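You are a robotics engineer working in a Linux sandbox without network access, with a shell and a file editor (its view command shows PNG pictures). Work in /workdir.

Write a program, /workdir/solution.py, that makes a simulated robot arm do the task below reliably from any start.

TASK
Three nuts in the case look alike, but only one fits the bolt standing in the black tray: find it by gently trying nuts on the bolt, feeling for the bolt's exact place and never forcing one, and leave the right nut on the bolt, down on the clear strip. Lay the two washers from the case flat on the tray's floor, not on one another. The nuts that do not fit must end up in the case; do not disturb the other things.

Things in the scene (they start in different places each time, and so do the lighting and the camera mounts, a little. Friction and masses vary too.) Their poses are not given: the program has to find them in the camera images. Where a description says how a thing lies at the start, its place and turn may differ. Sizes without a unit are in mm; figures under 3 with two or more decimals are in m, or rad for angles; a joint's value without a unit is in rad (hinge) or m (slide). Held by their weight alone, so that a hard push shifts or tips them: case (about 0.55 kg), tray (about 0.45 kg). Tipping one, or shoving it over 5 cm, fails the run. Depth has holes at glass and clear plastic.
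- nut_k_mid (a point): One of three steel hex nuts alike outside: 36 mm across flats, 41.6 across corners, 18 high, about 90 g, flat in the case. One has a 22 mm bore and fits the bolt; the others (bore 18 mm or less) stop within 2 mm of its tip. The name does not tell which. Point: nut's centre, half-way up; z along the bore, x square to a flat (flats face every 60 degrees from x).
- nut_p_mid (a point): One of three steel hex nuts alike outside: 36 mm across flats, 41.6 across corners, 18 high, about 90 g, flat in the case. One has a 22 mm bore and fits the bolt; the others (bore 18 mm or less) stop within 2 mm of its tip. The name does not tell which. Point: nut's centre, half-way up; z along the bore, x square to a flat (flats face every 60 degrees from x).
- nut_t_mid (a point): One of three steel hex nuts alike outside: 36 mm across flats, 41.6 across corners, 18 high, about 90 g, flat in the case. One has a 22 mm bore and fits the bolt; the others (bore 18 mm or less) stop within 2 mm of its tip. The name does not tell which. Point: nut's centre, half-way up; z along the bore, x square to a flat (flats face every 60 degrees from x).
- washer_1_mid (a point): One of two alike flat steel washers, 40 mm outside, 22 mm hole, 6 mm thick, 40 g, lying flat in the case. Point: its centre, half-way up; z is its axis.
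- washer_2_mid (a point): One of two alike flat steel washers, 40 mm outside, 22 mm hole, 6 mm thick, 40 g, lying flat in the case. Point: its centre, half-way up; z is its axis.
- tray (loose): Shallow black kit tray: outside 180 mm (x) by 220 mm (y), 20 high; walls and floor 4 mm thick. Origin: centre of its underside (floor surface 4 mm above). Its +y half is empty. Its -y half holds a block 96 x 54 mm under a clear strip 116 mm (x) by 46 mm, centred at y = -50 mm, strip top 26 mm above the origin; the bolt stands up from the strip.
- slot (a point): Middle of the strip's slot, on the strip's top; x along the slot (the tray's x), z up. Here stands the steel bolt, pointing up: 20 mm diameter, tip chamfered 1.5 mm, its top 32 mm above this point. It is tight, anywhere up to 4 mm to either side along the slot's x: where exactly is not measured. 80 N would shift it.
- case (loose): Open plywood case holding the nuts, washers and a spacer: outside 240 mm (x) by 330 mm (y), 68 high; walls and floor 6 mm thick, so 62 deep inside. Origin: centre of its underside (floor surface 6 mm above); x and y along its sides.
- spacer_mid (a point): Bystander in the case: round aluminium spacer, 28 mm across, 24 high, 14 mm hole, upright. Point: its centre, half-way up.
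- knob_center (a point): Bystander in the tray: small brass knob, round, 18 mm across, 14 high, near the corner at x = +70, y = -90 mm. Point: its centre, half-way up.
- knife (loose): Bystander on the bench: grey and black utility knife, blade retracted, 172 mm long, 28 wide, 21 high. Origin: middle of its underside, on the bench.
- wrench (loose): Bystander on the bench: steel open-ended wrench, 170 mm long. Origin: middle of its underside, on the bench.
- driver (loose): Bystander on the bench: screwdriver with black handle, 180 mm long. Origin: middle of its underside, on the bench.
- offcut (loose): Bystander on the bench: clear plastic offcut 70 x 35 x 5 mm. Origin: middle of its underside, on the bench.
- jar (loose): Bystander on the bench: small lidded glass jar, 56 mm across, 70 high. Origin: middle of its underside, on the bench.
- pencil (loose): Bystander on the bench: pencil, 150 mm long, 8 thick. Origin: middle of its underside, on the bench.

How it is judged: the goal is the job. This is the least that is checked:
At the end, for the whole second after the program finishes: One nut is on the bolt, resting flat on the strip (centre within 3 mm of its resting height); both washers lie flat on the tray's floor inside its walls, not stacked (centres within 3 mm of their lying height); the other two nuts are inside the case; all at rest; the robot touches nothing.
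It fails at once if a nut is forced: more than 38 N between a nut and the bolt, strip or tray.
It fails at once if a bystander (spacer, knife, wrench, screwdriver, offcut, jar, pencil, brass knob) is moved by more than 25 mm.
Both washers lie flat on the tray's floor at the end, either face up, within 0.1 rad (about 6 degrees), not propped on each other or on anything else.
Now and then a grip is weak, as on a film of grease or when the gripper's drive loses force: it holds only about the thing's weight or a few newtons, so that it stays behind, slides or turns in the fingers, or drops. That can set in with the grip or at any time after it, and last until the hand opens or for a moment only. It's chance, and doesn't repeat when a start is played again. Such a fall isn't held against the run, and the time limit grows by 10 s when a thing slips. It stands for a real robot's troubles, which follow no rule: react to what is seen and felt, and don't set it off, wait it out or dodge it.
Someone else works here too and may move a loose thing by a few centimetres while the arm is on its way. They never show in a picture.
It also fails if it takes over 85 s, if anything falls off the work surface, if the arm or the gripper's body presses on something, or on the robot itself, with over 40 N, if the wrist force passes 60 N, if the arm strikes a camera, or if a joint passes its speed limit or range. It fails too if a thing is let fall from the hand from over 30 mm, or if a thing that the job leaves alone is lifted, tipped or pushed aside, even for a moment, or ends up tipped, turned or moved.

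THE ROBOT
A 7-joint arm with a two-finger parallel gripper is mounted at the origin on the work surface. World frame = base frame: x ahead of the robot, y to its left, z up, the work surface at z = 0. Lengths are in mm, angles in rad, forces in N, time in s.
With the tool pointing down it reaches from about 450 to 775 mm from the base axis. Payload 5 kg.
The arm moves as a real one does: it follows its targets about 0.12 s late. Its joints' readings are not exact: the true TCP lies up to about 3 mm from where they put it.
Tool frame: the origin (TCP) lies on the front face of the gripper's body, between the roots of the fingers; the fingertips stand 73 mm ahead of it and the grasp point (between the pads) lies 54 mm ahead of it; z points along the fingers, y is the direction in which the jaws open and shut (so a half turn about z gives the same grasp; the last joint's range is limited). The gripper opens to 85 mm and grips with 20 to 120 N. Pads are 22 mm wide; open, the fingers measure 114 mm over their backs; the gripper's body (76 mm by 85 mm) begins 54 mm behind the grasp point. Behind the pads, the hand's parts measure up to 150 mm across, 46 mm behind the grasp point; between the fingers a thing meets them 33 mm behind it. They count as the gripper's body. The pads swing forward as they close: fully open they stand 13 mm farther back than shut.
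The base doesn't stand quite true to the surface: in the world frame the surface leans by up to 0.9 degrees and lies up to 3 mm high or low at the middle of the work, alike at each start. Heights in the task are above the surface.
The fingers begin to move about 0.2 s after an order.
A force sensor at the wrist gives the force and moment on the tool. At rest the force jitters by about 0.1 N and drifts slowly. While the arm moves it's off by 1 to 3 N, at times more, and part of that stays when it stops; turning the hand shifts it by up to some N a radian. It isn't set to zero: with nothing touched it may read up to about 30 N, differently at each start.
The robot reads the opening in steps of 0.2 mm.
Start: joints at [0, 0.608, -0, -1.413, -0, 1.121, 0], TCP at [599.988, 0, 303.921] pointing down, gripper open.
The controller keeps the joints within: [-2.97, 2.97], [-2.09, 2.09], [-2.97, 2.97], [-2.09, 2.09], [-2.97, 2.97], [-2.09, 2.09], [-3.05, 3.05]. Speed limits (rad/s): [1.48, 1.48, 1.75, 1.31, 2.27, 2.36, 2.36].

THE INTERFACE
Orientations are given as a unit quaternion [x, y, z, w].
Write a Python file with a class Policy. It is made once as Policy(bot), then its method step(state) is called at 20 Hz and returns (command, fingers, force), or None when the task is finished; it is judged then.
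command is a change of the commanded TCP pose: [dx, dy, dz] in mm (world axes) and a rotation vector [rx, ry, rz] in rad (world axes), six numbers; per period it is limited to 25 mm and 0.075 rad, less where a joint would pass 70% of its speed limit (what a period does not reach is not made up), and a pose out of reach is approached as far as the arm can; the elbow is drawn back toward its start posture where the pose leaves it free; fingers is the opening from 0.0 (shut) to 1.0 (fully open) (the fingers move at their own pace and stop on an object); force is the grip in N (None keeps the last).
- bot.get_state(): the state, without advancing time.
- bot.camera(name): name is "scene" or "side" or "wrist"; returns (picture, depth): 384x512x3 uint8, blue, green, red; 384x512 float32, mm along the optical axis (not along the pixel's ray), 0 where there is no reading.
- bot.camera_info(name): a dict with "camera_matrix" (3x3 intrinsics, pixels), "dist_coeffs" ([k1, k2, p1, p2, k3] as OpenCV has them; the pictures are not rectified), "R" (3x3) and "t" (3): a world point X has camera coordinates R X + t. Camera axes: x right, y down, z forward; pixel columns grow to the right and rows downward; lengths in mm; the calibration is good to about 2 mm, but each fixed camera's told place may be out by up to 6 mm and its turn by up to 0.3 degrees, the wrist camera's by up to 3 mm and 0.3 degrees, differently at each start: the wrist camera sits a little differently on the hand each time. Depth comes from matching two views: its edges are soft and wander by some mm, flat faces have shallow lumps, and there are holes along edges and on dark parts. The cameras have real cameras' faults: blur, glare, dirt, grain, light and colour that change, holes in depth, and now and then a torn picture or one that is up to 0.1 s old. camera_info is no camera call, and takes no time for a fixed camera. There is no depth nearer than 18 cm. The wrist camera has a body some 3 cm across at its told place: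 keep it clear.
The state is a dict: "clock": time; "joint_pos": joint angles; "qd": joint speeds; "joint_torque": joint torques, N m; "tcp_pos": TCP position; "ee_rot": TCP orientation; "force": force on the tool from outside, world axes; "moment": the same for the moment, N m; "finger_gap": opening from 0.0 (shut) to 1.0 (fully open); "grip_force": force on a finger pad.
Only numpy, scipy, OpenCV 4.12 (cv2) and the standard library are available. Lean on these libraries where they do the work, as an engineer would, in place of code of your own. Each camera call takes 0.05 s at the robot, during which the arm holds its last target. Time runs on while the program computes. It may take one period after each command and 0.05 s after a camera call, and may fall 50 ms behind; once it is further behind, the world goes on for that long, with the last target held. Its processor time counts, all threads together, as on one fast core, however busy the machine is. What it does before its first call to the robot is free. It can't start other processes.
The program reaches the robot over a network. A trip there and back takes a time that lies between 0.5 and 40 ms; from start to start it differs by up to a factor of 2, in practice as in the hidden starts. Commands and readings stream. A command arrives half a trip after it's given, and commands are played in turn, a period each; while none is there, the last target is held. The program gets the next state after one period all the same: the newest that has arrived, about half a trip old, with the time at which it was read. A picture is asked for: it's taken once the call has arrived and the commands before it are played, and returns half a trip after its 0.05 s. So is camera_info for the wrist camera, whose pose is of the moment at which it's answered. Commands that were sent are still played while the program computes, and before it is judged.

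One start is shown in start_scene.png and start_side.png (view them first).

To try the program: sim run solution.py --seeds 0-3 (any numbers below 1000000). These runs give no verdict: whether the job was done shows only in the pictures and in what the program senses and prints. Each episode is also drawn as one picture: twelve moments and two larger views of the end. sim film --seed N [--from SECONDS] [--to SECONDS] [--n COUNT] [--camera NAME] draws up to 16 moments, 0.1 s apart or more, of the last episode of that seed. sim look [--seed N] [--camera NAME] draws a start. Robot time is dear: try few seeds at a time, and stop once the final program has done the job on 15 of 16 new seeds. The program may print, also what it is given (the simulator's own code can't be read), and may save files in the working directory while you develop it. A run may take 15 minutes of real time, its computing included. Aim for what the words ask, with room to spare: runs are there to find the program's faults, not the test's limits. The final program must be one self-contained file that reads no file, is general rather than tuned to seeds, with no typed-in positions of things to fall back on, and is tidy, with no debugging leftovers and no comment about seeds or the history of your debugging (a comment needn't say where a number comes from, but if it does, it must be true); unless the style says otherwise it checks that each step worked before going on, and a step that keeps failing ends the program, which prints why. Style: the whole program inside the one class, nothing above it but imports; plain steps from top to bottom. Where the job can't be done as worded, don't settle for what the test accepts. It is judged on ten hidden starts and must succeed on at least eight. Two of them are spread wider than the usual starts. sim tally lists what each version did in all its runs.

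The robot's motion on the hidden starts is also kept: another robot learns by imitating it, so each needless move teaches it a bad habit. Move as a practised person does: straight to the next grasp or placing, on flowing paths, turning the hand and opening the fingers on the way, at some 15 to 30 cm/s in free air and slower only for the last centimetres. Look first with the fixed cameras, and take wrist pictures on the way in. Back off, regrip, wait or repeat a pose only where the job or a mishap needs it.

```bash
cd /workdir; ls -la; sim --help; nproc; python3 -V
```

View /workdir/start_scene.png

View /workdir/start_side.png

```text
total 640
drwxr-xr-x  3 agent agent   4096 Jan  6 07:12 .
drwxr-xr-x 23 root  root    4096 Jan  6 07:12 ..
drwxr-xr-x  2 agent agent   4096 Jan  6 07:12 pics
-rw-r--r--  1 agent agent 337448 Jan  1  1970 start_scene.png
-rw-r--r--  1 agent agent 302455 Jan  1  1970 start_side.png
usage: sim [-h] {run,look,film,tally} ...

positional arguments:
  {run,look,film,tally}

options:
  -h, --help            show this help message and exit
4
Python 3.13.15
```

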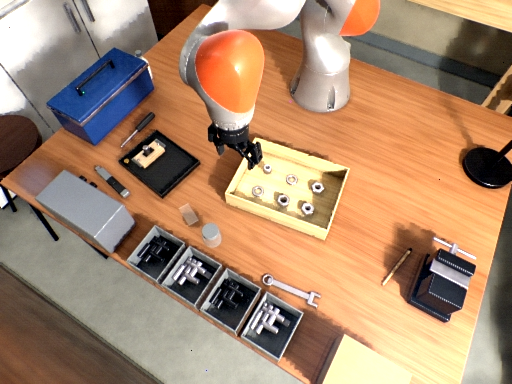

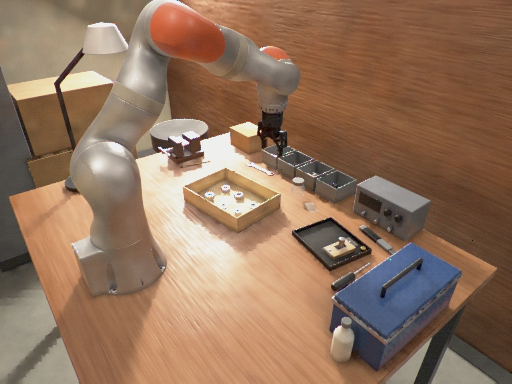

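```bash
cd /workdir; for c in run look film tally; do sim $c --help; done; ls pics; sim look --seed 1; sim look --seed 1 --camera wrist; ls pics; python3 -c "import cv2,scipy,numpy;print(cv2.__version__,scipy.__version__,numpy.__version__)"; python3 -c "import matplotlib"
```

```text
usage: sim run [-h] [--seeds SEEDS] [--film] program

positional arguments:
  program

options:
  -h, --help     show this help message and exit
  --seeds SEEDS
  --film
usage: sim look [-h] [--seed SEED] [--camera CAMERA]

options:
  -h, --help       show this help message and exit
  --seed SEED
  --camera CAMERA
usage: sim film [-h] [--seed SEED] [--from START] [--to STOP] [--n N]
                [--camera CAMERA]

options:
  -h, --help       show this help message and exit
  --seed SEED
  --from START
  --to STOP
  --n N
  --camera CAMERA
usage: sim tally [-h] [program]

positional arguments:
  program

options:
  -h, --help  show this help message and exit
picture: /workdir/pics/look_1.png
picture: /workdir/pics/look_2.png
look_1.png
look_2.png
4.12.0 1.16.1 2.3.5
Traceback (most recent call last):
  File "<string>", line 1, in <module>
    import matplotlib
ModuleNotFoundError: No module named 'matplotlib'
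```

View /workdir/pics/look_1.png

View /workdir/pics/look_2.png

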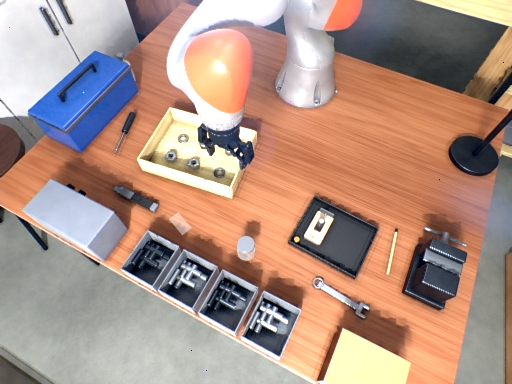

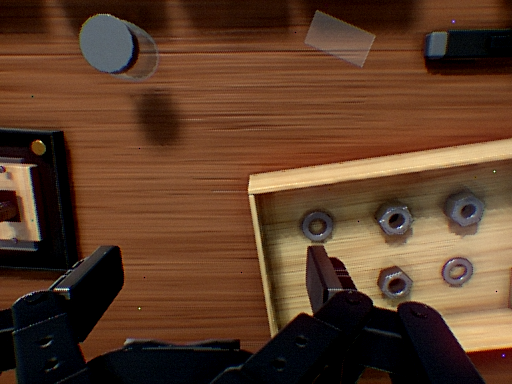

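```bash
cd /workdir; mkdir -p data; cat > probe0.py <<'E'
import numpy as np, pickle, time, os
class Policy:
    def __init__(s, bot):
        s.bot=bot
    def step(s, st):
        d={'st':st}
        for c in ('scene','side','wrist'):
            d[c]=(s.bot.camera(c), s.bot.camera_info(c))
            print(c, s.bot.get_state()['clock'])
        n=len(os.listdir('/workdir/data'))
        fn='/workdir/data/start_%d_%d.pkl'%(int(time.time()*1000)%10**8,os.getpid())
        pickle.dump(d,open(fn,'wb')); print(fn)
        print(st); print({c:d[c][1] for c in ('scene','side','wrist')})
        return None
E
time sim run probe0.py --seeds 0-7 | cut -c1-2500; ls data pics
```

```text
seed 0: ran (1.49 s)
  peaks (forces smoothed over 0.04 s; joint_speed as a share of its limit): {'wrist_N': 0.02, 'joint_speed': 0.0}
  printed:
    scene 0.0583
    side 0.1167
    wrist 0.1917
    /workdir/data/start_19606385_1009.pkl
    {'clock': 0.0, 'joint_pos': array([-2.08458386e-05,  6.07788625e-01,  3.97391465e-05, -1.41319168e+00,
           -5.80975157e-08,  1.12054624e+00,  3.92091006e-05]), 'qd': array([-0.00337142, -0.00172116, -0.00324571, -0.00019151,  0.00176729,
            0.00522882,  0.00040336]), 'joint_torque': array([ 1.23512232e-01, -5.79742757e+01, -3.97652074e-01,  2.39639536e+01,
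           -6.25626089e-01, -1.53430913e-02,  1.04148512e-02]), 'tcp_pos': array([6.00004293e+02, 8.32649517e-03, 3.03930916e+02]), 'ee_rot': array([ 9.99999999e-01, -1.37040160e-05,  3.30525155e-05, -1.13212780e-05]), 'force': array([  4.40037016,   8.41822902, -14.09802729]), 'moment': array([ 0.14990336, -0.1151056 , -0.02512233]), 'grip_force': 0.0, 'finger_gap': 1.0007728337236534}
    {'scene': {'camera_matrix': array([[347.024,   0.   , 255.06 ],
           [  0.   , 346.624, 190.604],
           [  0.   ,   0.   ,   1.   ]]), 'dist_coeffs': array([-0.05472,  0.0615 ,  0.0004 ,  0.00075, -0.02051]), 'R': array([[-0.50390046,  0.86371148,  0.0093171 ],
           [ 0.74801699,  0.44174584, -0.49530919],
           [-0.43192002, -0.24261718, -0.86866679]]), 't': array([ 231.19288268, -406.45739216, 1409.27161882])}, 'side': {'camera_matrix': array([[370.49066667,   0.        , 255.66533333],
           [  0.        , 370.33066667, 195.948     ],
           [  0.        ,   0.        ,   1.        ]]), 'dist_coeffs': array([-7.390e-03, -5.318e-02, -5.800e-04,  2.000e-05,  3.621e-02]), 'R': array([[ 0.80026417, -0.59964363,  0.00218579],
           [-0.31611995, -0.42497489, -0.84821254],
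           [ 0.50955415,  0.67810314, -0.52965149]]), 't': array([-427.58862164,  228.75354583, 1205.30763811])}, 'wrist': {'camera_matrix': array([[311.912,   0.   , 257.7  ],
           [  0.   , 311.576, 191.044],
           [  0.   ,   0.   ,   1.   ]]), 'dist_coeffs': array([-5.504e-02,  6.295e-02, -9.800e-04,  9.000e-05, -2.065e-02]), 'R': array([[ 6.49714736e-04, -9.99999777e-01, -1.57196053e-04],
           [-9.59733761e-01, -6.67711325e-04,  2.80910416e-01],
           [-2.80910458e-01, -3.16452779e-05, -9.59733981e-01]]), 't': array([-18.02405499, 540.67348204, 549.06517345])}}
seed 1: ran (1.48 s)
  peaks (forces smoothed over 0.04 s; joint_speed as a share of its limit): {'wrist_N': 0.02, 'joint_speed': 0.0}
  printed:
    scene 0.0583
    side 0.1167
    wrist 0.1833
    /workdir/data/start_19604702_1008.pkl
    {'clock': 0.0, 'joint_pos': array([ 4.33419281e-06,  6.07811701e-01,  4.62335541e-06, -1.41321674e+00,
            7.05495189e-06,  1.12061285e+00, -1.05610702e-05]), 'qd': array([-0.002873  , -0.00045536,  0.0032571 ,  0.0027571 ,  0.00219514,
            0.00264165,  0.00137985]), 'joint_torque': array([ 1.25029734e-01, -5.79629840e+01, -3.92223761e-01,  2.39773951e+01,
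           -6.15567622e-01, -1.10063028e-02,  1.02380541e-02]), 'tcp_pos': array([5.99977846e+02, 6.46626452e-03, 3.03908044e+02]), 'ee_rot': array([ 1.00000000e+00,  7.81032860e-06, -2.43187947e-05, -4.49615162e-06]), 'force': array([ 1.24276094, -8.05335121, -3.63612267]), 'moment': array([-0.01813786,  0.03806616, -0.11822227]), 'grip_force': 0.0, 'finger_gap': 1.0007728337236534}
    {'scene': {'camera_matrix': array([[347.024,   0.   , 255.06 ],
           [  0.   , 346.624, 190.604],
           [  0.   ,   0.   ,   1.   ]]), 'dist_coeffs': array([-0.05472,  0.0615 ,  0.0004 ,  0.00075, -0.02051]), 'R': array([[-0.45776601,  0.88904403,  0.00714092],
           [ 0.76963153,  0.40027638, -0.49743957],
           [-0.44510402, -0.22221505, -0.86746924]]), 't': array([ 198.30013074, -425.55227773, 1378.10866243])}, 'side': {'camera_matrix': array([[370.49066667,   0.        , 255.66533333],
           [  0.        , 370.33066667, 195.948     ],
           [  0.        ,   0.        ,   1.        ]]), 'dist_coeffs': array([-7.390e-03, -5.318e-02, -5.800e-04,  2.000e-05,  3.621e-02]), 'R': array([[ 0.78792661, -0.61512715, -0.02811141],
           [-0.35010032, -0.40995896, -0.84223715],
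           [ 0.50655842,  0.67346287, -0.53837378]]), 't': array([-410.43933197,  249.54956003, 1205.67815442])}, 'wrist': {'camera_matrix': array([[311.912,   0.   , 257.7  ],
           [  0.   , 311.576, 191.044],
           [  0.   ,   0.   ,   1.   ]]), 'dist_coeffs': array([-5.504e-02,  6.295e-02, -9.800e-04,  9.000e-05, -2.065e-02]), 'R': array([[ 6.49714736e-04, -9.99999777e-01, -1.57196053e-04],
           [-9.59733761e-01, -6.67711325e-04,  2.80910416e-01],
           [-2.80910458e-01, -3.16452779e-05, -9.59733981e-01]]), 't': array([-18.02772068, 540.67226956, 549.06838605])}}
seed 2: ran (1.49 s)
  peaks (forces smoothed over 0.04 s; joint_speed as a share of its limit): {'wrist_N': 0.02, 'joint_speed': 0.0}
  printed:
    scene 0.0583
    side 0.125
    wrist 0.1917
    /workdir/data/start_19606053_1010.pkl
    {'clock': 0.0, 'joint_pos': array([ 3.82264699e-05,  6.07812563e-01,  2.08181327e-05, -1.41319403e+00,
           -2.03403180e-05,  1.12063305e+00,  6.21991382e-06]), 'qd': array([ 0.00216168,  0.00090455,  0.00161966, -0.00267634,  0.00177438,
            0.00090253,  0.00032626]), 'joint_torque': array([ 1.23308526e-01, -5.79733485e+01, -4.09100040e-01,  2.39638304e+01,
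           -6.22532618e-01, -1.45767424e-02, -1.79886448e-03]), 'tcp_pos': array([5.99982321e+02, 2.97018242e-02, 3.03915708e+02]), 'ee_rot': array([ 9.99999999e-01,  2.89735906e-05, -2.34921932e-05,  3.21324820e-06]), 'force': array([ -0.3293555 ,  -3.04580064, -12.10599961]), 'moment': array([ 0.21080314, -0.01470341, -0.00425052]), 'grip_force': 0.0, 'finger_gap': 1.0007728337236534}
    {'scene': {'camera_matrix': array([[347.024,   0.   , 255.06 ],
           [  0.   , 346.624, 190.604],
           [  0.   ,   0.   ,   1.   ]]), 'dist_coeffs': array([-0.05472,  0.0615 ,  0.0004 ,  0.00075, -0.02051]), 'R': array([[-0.50155748,  0.86508605, -0.00813811],
           [ 0.74809679,  0.42896684, -0.50629896],
           [-0.43450119, -0.26002613, -0.86231962]]), 't': array([ 250.36430916, -415.48545236, 1408.55551191])}, 'side': {'camera_matrix': array([[370.49066667,   0.        , 255.66533333],
           [  0.        , 370.33066667, 195.948     ],
           [  0.        ,   0.        ,   1.        ]]), 'dist_coeffs': array([-7.390e-03, -5.318e-02, -5.800e-04,  2.000e-05,  3.621e-02]), 'R': array([[ 0.78947838, -0.61375777,  0.00502955],
           [-0.33232672, -0.43433345, -0.83720571],
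           [ 0.51602601,  0.65928435, -0.54686498]]), 't': array([-431.77629932,  244.17220159, 1212.24023637])}, 'wrist': {'camera_matrix': array([[311.912,   0.   , 257.7  ],
           [  0.   , 311.576, 191.044],
           [  0.   ,   0.   ,   1.   ]]), 'dist_coeffs': array([-5.504e-02,  6.295e-02, -9.800e-04,  9.000e-05, -2.065e-02]), 'R': array([[ 6.49730001e-04, -9.99999777e-01, -1.57181686e-04],
           [-9.59733820e-01, -6.67721946e-04,  2.80910214e-01],
           [-2.80910257e-01, -3.16632140e-05, -9.59734040e-01]]), 't': array([-18.02508436, 540.6705536 , 549.06850727])}}
seed 3: ran (1.49 s)
  peaks (forces smoothed over 0.04 s; joint_speed as a share of its limit): {'wrist_N': 0.02, 'joint_speed': 0.0}
  printed:
    scene 0.0583
    side 0.1167
    wrist 0.1917
    /workdir/data/start_19606114_1012.pkl
    {'clock': 0.0, 'joint_pos': array([ 1.38048453e-05,  6.07808032e-01, -4.33153263e-06, -1.41319689e+00,
            4.09446025e-05,  1.12059958e+00,  1.41598941e-05]), 'qd': array([ 0.00038254,  0.00157724, -0.00109556, -0.00188276,  0.00012308,
           -0.00201937, -0.00011822]), 'joint_torque': array([ 1.34772504e-01, -5.79685266e+01, -4.03204789e-01,  2.39535183e+01,
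           -6.22826181e-01, -8.02277957e-03,  1.25946719e-02]), 'tcp_pos': array([5.99989020e+02, 1.43715800e-02, 3.03917395e+02]), 'ee_rot': array([ 1.00000000e+00, -1.08638945e-05, -5.92360536e-06, -1.71955439e-05]), 'force': array([3.98196605, 0.01039651, 0.42344522]), 'moment': array([-0.00449882, -0.05983011, -0.00129603]), 'grip_force': 0.0, 'finger_gap': 1.0007728337236534}
    {'scene': {'camera_matrix': array([[347.024,   0.   , 255.06 ],
           [  0.   , 346.624, 190.604],
           [  0.   ,   0.   ,   1.   ]]), 'dist_coeffs': array([-0.05472,  0.0615 ,  0.0004 ,  0.00075, -0.02051]), 'R': array([[-0.4900895 ,  0.87166702, -0.00298227],
           [ 0.75522167,  0.42290544, -0.50079059],
           [-0.43526142, -0.24768449, -0.86556334]]), 't': array([ 244.08033969, -418.74454806, 1405.55335029])}, 'side': {'camera_matrix': array([[370.49066667,   0.        , 255.66533333],
           [  0.        , 370.33066667, 195.948     ],
           [  0.        ,   0.        ,   1.        ]]), 'dist_coeffs': array([-7.390e-03, -5.318e-02, -5.800e-04,  2.000e-05,  3.621e-02]), 'R': array([[ 0.79031485, -0.61266458,  0.0066747 ],
           [-0.3202482 , -0.42234675, -0.8479766 ],
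           [ 0.52234426,  0.66803094, -0.52999164]]), 't': array([-415.26113757,  234.51659773, 1193.48454214])}, 'wrist': {'camera_matrix': array([[311.912,   0.   , 257.7  ],
           [  0.   , 311.576, 191.044],
           [  0.   ,   0.   ,   1.   ]]), 'dist_coeffs': array([-5.504e-02,  6.295e-02, -9.800e-04,  9.000e-05, -2.065e-02]), 'R': array([[ 6.49714736e-04, -9.99999777e-01, -1.57196053e-04],
           [-9.59733761e-01, -6.67711325e-04,  2.80910416e-01],
           [-2.80910458e-01, -3.16452779e-05, -9.59733981e-01]]), 't': array([-18.02389589, 540.67117594, 549.06719107])}}
seed 4: ran (1.48 s)
  peaks (forces smoothed over 0.04 s; joint_speed as a share of its limit): {'wrist_N': 0.02, 'joint_speed': 0.0}
  printed:
    scene 0.0583
    side 0.1167
    wrist 0.1833
    /workdir/data/start_19612102_1637.pkl
    {'clock': 0.0, 'joint_pos': array([ 1.02682539e-05,  6.07812761e-01,  1.37077214e-05, -1.41317670e+00,
            1.23074953e-05,  1.12059786e+00, -4.04821979e-05]), 'qd': array([-0.00094848, -0.00182314, -0.00198769,  0.00061234,  0.0014303 ,
           -0.00062828, -0.00012706]), 'joint_torque': array([ 1.27360734e-01, -5.79824869e+01, -4.07331128e-01,  2.39659012e+01,
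           -6.27962897e-01,  2.88498268e-04, -4.53426771e-03]), 'tcp_pos': array([5.99997237e+02, 1.58646855e-02, 3.03921829e+02]), 'ee_rot': array([ 1.00000000e+00,  2.83237902e-05,  2.66561498e-06, -9.45463181e-06]), 'force': array([-9.94016485, -0.85539786, -2.99294233]), 'moment': array([ 0.00880451,  0.26307938, -0.03995032]), 'grip_force': 0.0, 'finger_gap': 1.0007728337236534}
    {'scene': {'camera_matrix': array([[347.024,   0.   , 255.06 ],
           [  0.   , 346.624, 190.604],
           [  0.   ,   0.   ,   1.   ]]), 'dist_coeffs': array([-0.05472,  0.0615 ,  0.0004 ,  0.00075, -0.02051]), 'R': array([[-0.47011439,  0.88260429, -0.0014627 ],
           [ 0.75522171,  0.40140599, -0.51818279],
           [-0.45676321, -0.24470985, -0.85526865]]), 't': array([ 194.92341907, -402.9393379 , 1421.46429388])}, 'side': {'camera_matrix': array([[370.49066667,   0.        , 255.66533333],
           [  0.        , 370.33066667, 195.948     ],
           [  0.        ,   0.        ,   1.        ]]), 'dist_coeffs': array([-7.390e-03, -5.318e-02, -5.800e-04,  2.000e-05,  3.621e-02]), 'R': array([[ 0.81600632, -0.57801568, -0.00561717],
           [-0.31812251, -0.44094945, -0.83926257],
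           [ 0.48263004,  0.68663051, -0.54369733]]), 't': array([-416.63239387,  228.81030931, 1236.95331964])}, 'wrist': {'camera_matrix': array([[311.912,   0.   , 257.7  ],
           [  0.   , 311.576, 191.044],
           [  0.   ,   0.   ,   1.   ]]), 'dist_coeffs': array([-5.504e-02,  6.295e-02, -9.800e-04,  9.000e-05, -2.065e-02]), 'R': array([[ 6.49748652e-04, -9.99999777e-01, -1.57098846e-04],
           [-9.59733838e-01, -6.67716578e-04,  2.80910155e-01],
           [-2.80910197e-01, -3.17479165e-05, -9.59734057e-01]]), 't': array([-18.03046917, 540.67328584, 549.06906038])}}
seed 5: ran (1.5 s)
  peaks (forces smoothed over 0.04 s; joint_speed as a share of its limit): {'wrist_N': 0.02, 'joint_speed': 0.0}
  printed:
    scene 0.0583
    side 0.125
    wrist 0.2
    /workdir/data/start_19613567_1640.pkl
    {'clock': 0.0, 'joint_pos': array([ 1.57017895e-05,  6.07786062e-01,  7.16036923e-06, -1.41323529e+00,
            1.70908431e-05,  1.12056622e+00, -4.81086678e-05]), 'qd': array([-0.00163479, -0.00333088,  0.00061354, -0.00024464,  0.00162546,
           -0.0042443 , -0.00210321]), 'joint_torque': array([ 1.32070457e-01, -5.79852294e+01, -3.96982142e-01,  2.39483208e+01,
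           -6.30000504e-01, -1.73810079e-02,  1.50228069e-02]), 'tcp_pos': array([5.99982424e+02, 1.66667730e-02, 3.03916748e+02]), 'ee_rot': array([ 9.99999999e-01,  3.11255334e-05,  2.54022866e-06, -9.73828978e-06]), 'force': array([ 1.9100243 , -9.89557463, -1.94079652]), 'moment': array([-0.67227373, -0.1584114 ,  0.17069165]), 'grip_force': 0.0, 'finger_gap': 1.0007728337236534}
    {'scene': {'camera_matrix': array([[347.024,   0.   , 255.06 ],
           [  0.   , 346.624, 190.604],
           [  0.   ,   0.   ,   1.   ]]), 'dist_coeffs': array([-0.05472,  0.0615 ,  0.0004 ,  0.00075, -0.02051]), 'R': array([[-0.5205915 ,  0.85369774,  0.01358869],
           [ 0.73857645,  0.45826037, -0.4944717 ],
           [-0.42835653, -0.24738148, -0.8690875 ]]), 't': array([ 261.10718686, -408.8867753 , 1394.90115707])}, 'side': {'camera_matrix': array([[370.49066667,   0.        , 255.66533333],
           [  0.        , 370.33066667, 195.948     ],
           [  0.        ,   0.        ,   1.        ]]), 'dist_coeffs': array([-7.390e-03, -5.318e-02, -5.800e-04,  2.000e-05,  3.621e-02]), 'R': array([[ 0.78450893, -0.61947037, -0.02832325],
           [-0.34458841, -0.39750976, -0.85043801],
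           [ 0.51556238,  0.67693608, -0.52531227]]), 't': array([-403.72650505,  267.19760952, 1213.64780755])}, 'wrist': {'camera_matrix': array([[311.912,   0.   , 257.7  ],
           [  0.   , 311.576, 191.044],
           [  0.   ,   0.   ,   1.   ]]), 'dist_coeffs': array([-5.504e-02,  6.295e-02, -9.800e-04,  9.000e-05, -2.065e-02]), 'R': array([[ 6.49730001e-04, -9.99999777e-01, -1.57181686e-04],
           [-9.59733820e-01, -6.67721946e-04,  2.80910214e-01],
           [-2.80910257e-01, -3.16632140e-05, -9.59734040e-01]]), 't': array([-18.02241435, 540.67095899, 549.06660237])}}
seed 6: ran (1.48 s)
  peaks (forces smoothed over 0.04 s; joint_speed as a share of its limit): {'wrist_N': 0.02, 'joint_speed': 0.0}
  printed:
    scene 0.0583
    side 0.1167
    wrist 0.1833
    /workdir/data/start_19613868_1643.pkl
    {'clock': 0.0, 'joint_pos': array([-2.31078408e-05,  6.07781926e-01,  6.25088125e-06, -1.41320769e+00,
           -2.87084191e-05,  1.12062870e+00, -4.54201508e-06]), 'qd': array([ 0.00026168, -0.00208996, -0.00151059,  0.00086445,  0.0008168 ,
           -0.00083652,  0.00019572]), 'joint_torque': array([ 1.36936610e-01, -5.79635692e+01, -3.97170184e-01,  2.39659792e+01,
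           -6.34990001e-01, -8.78878797e-03,  2.35443724e-03]), 'tcp_pos': array([ 5.99979548e+02, -1.64477162e-02,  3.03929168e+02]), 'ee_rot': array([ 1.00000000e+00, -4.71244835e-07, -1.28328981e-05,  1.11391583e-05]), 'force': array([-4.3780835 , 11.21502729,  1.24518868]), 'moment': array([ 0.30406767,  0.15986369, -0.36921421]), 'grip_force': 0.0, 'finger_gap': 1.0007728337236534}
    {'scene': {'camera_matrix': array([[347.024,   0.   , 255.06 ],
           [  0.   , 346.624, 190.604],
           [  0.   ,   0.   ,   1.   ]]), 'dist_coeffs': array([-0.05472,  0.0615 ,  0.0004 ,  0.00075, -0.02051]), 'R': array([[-0.47834809,  0.87816681,  0.00248111],
           [ 0.76429625,  0.41770949, -0.49129424],
           [-0.43247468, -0.23311336, -0.87099014]]), 't': array([ 213.11057401, -422.03363362, 1401.99467711])}, 'side': {'camera_matrix': array([[370.49066667,   0.        , 255.66533333],
           [  0.        , 370.33066667, 195.948     ],
           [  0.        ,   0.        ,   1.        ]]), 'dist_coeffs': array([-7.390e-03, -5.318e-02, -5.800e-04,  2.000e-05,  3.621e-02]), 'R': array([[ 0.81092398, -0.58475449,  0.02155207],
           [-0.29286472, -0.43747366, -0.85020412],
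           [ 0.50658914,  0.68313907, -0.52601184]]), 't': array([-427.21355919,  234.46075105, 1213.03502928])}, 'wrist': {'camera_matrix': array([[311.912,   0.   , 257.7  ],
           [  0.   , 311.576, 191.044],
           [  0.   ,   0.   ,   1.   ]]), 'dist_coeffs': array([-5.504e-02,  6.295e-02, -9.800e-04,  9.000e-05, -2.065e-02]), 'R': array([[ 6.49714736e-04, -9.99999777e-01, -1.57196053e-04],
           [-9.59733761e-01, -6.67711325e-04,  2.80910416e-01],
           [-2.80910458e-01, -3.16452779e-05, -9.59733981e-01]]), 't': array([-18.0268221 , 540.67172208, 549.06837157])}}
seed 7: ran (1.48 s)
  peaks (forces smoothed over 0.04 s; joint_speed as a share of its limit): {'wrist_N': 0.02, 'joint_speed': 0.0}
  printed:
    scene 0.0583
    side 0.1167
    wrist 0.1833
    /workdir/data/start_19614286_1646.pkl
    {'clock': 0.0, 'joint_pos': array([-1.38810189e-05,  6.07813620e-01,  8.85779920e-07, -1.41324496e+00,
            1.25104799e-05,  1.12057438e+00, -5.86557509e-06]), 'qd': array([ 1.91273081e-04, -1.03806634e-05,  2.37413079e-03, -2.14488896e-03,
            1.37907141e-03,  1.38791835e-03, -1.40342788e-03]), 'joint_torque': array([ 1.46681598e-01, -5.79811782e+01, -4.15949957e-01,  2.39764285e+01,
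           -6.28793124e-01, -2.74827767e-02,  1.12447643e-02]), 'tcp_pos': array([ 5.99975152e+02, -5.30898983e-03,  3.03896731e+02]), 'ee_rot': array([ 1.00000000e+00, -6.36632643e-06, -2.01509406e-05, -5.88496842e-06]), 'force': array([ 2.35945941, -7.87414214,  0.86724236]), 'moment': array([-0.18133229, -0.05737719, -0.08536103]), 'grip_force': 0.0, 'finger_gap': 1.0007728337236534}
    {'scene': {'camera_matrix': array([[347.024,   0.   , 255.06 ],
           [  0.   , 346.624, 190.604],
           [  0.   ,   0.   ,   1.   ]]), 'dist_coeffs': array([-0.05472,  0.0615 ,  0.0004 ,  0.00075, -0.02051]), 'R': array([[-0.48556456,  0.87415168, -0.00926842],
           [ 0.75938141,  0.41651333, -0.49985649],
           [-0.43308997, -0.24975087, -0.86605865]]), 't': array([ 239.71590935, -413.04740345, 1369.43219259])}, 'side': {'camera_matrix': array([[370.49066667,   0.        , 255.66533333],
           [  0.        , 370.33066667, 195.948     ],
           [  0.        ,   0.        ,   1.        ]]), 'dist_coeffs': array([-7.390e-03, -5.318e-02, -5.800e-04,  2.000e-05,  3.621e-02]), 'R': array([[ 0.79566964, -0.60497422, -0.0302659 ],
           [-0.34671063, -0.41388837, -0.84171738],
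           [ 0.49669061,  0.68022248, -0.5390694 ]]), 't': array([-394.05785943,  237.32306575, 1235.7005219 ])}, 'wrist': {'camera_matrix': array([[311.912,   0.   , 257.7  ],
           [  0.   , 311.576, 191.044],
           [  0.   ,   0.   ,   1.   ]]), 'dist_coeffs': array([-5.504e-02,  6.295e-02, -9.800e-04,  9.000e-05, -2.065e-02]), 'R': array([[ 6.49748652e-04, -9.99999777e-01, -1.57098846e-04],
           [-9.59733838e-01, -6.67716578e-04,  2.80910155e-01],
           [-2.80910197e-01, -3.17479165e-05, -9.59734057e-01]]), 't': array([-18.0333632 , 540.67047226, 549.07327047])}}
8 run
data:
start_19604702_1008.pkl
start_19606053_1010.pkl
start_19606114_1012.pkl
start_19606385_1009.pkl
start_19612102_1637.pkl
start_19613567_1640.pkl
start_19613868_1643.pkl
start_19614286_1646.pkl

pics:
look_1.png
look_2.png

real	0m15.773s
user	0m0.035s
sys	0m0.011s
```

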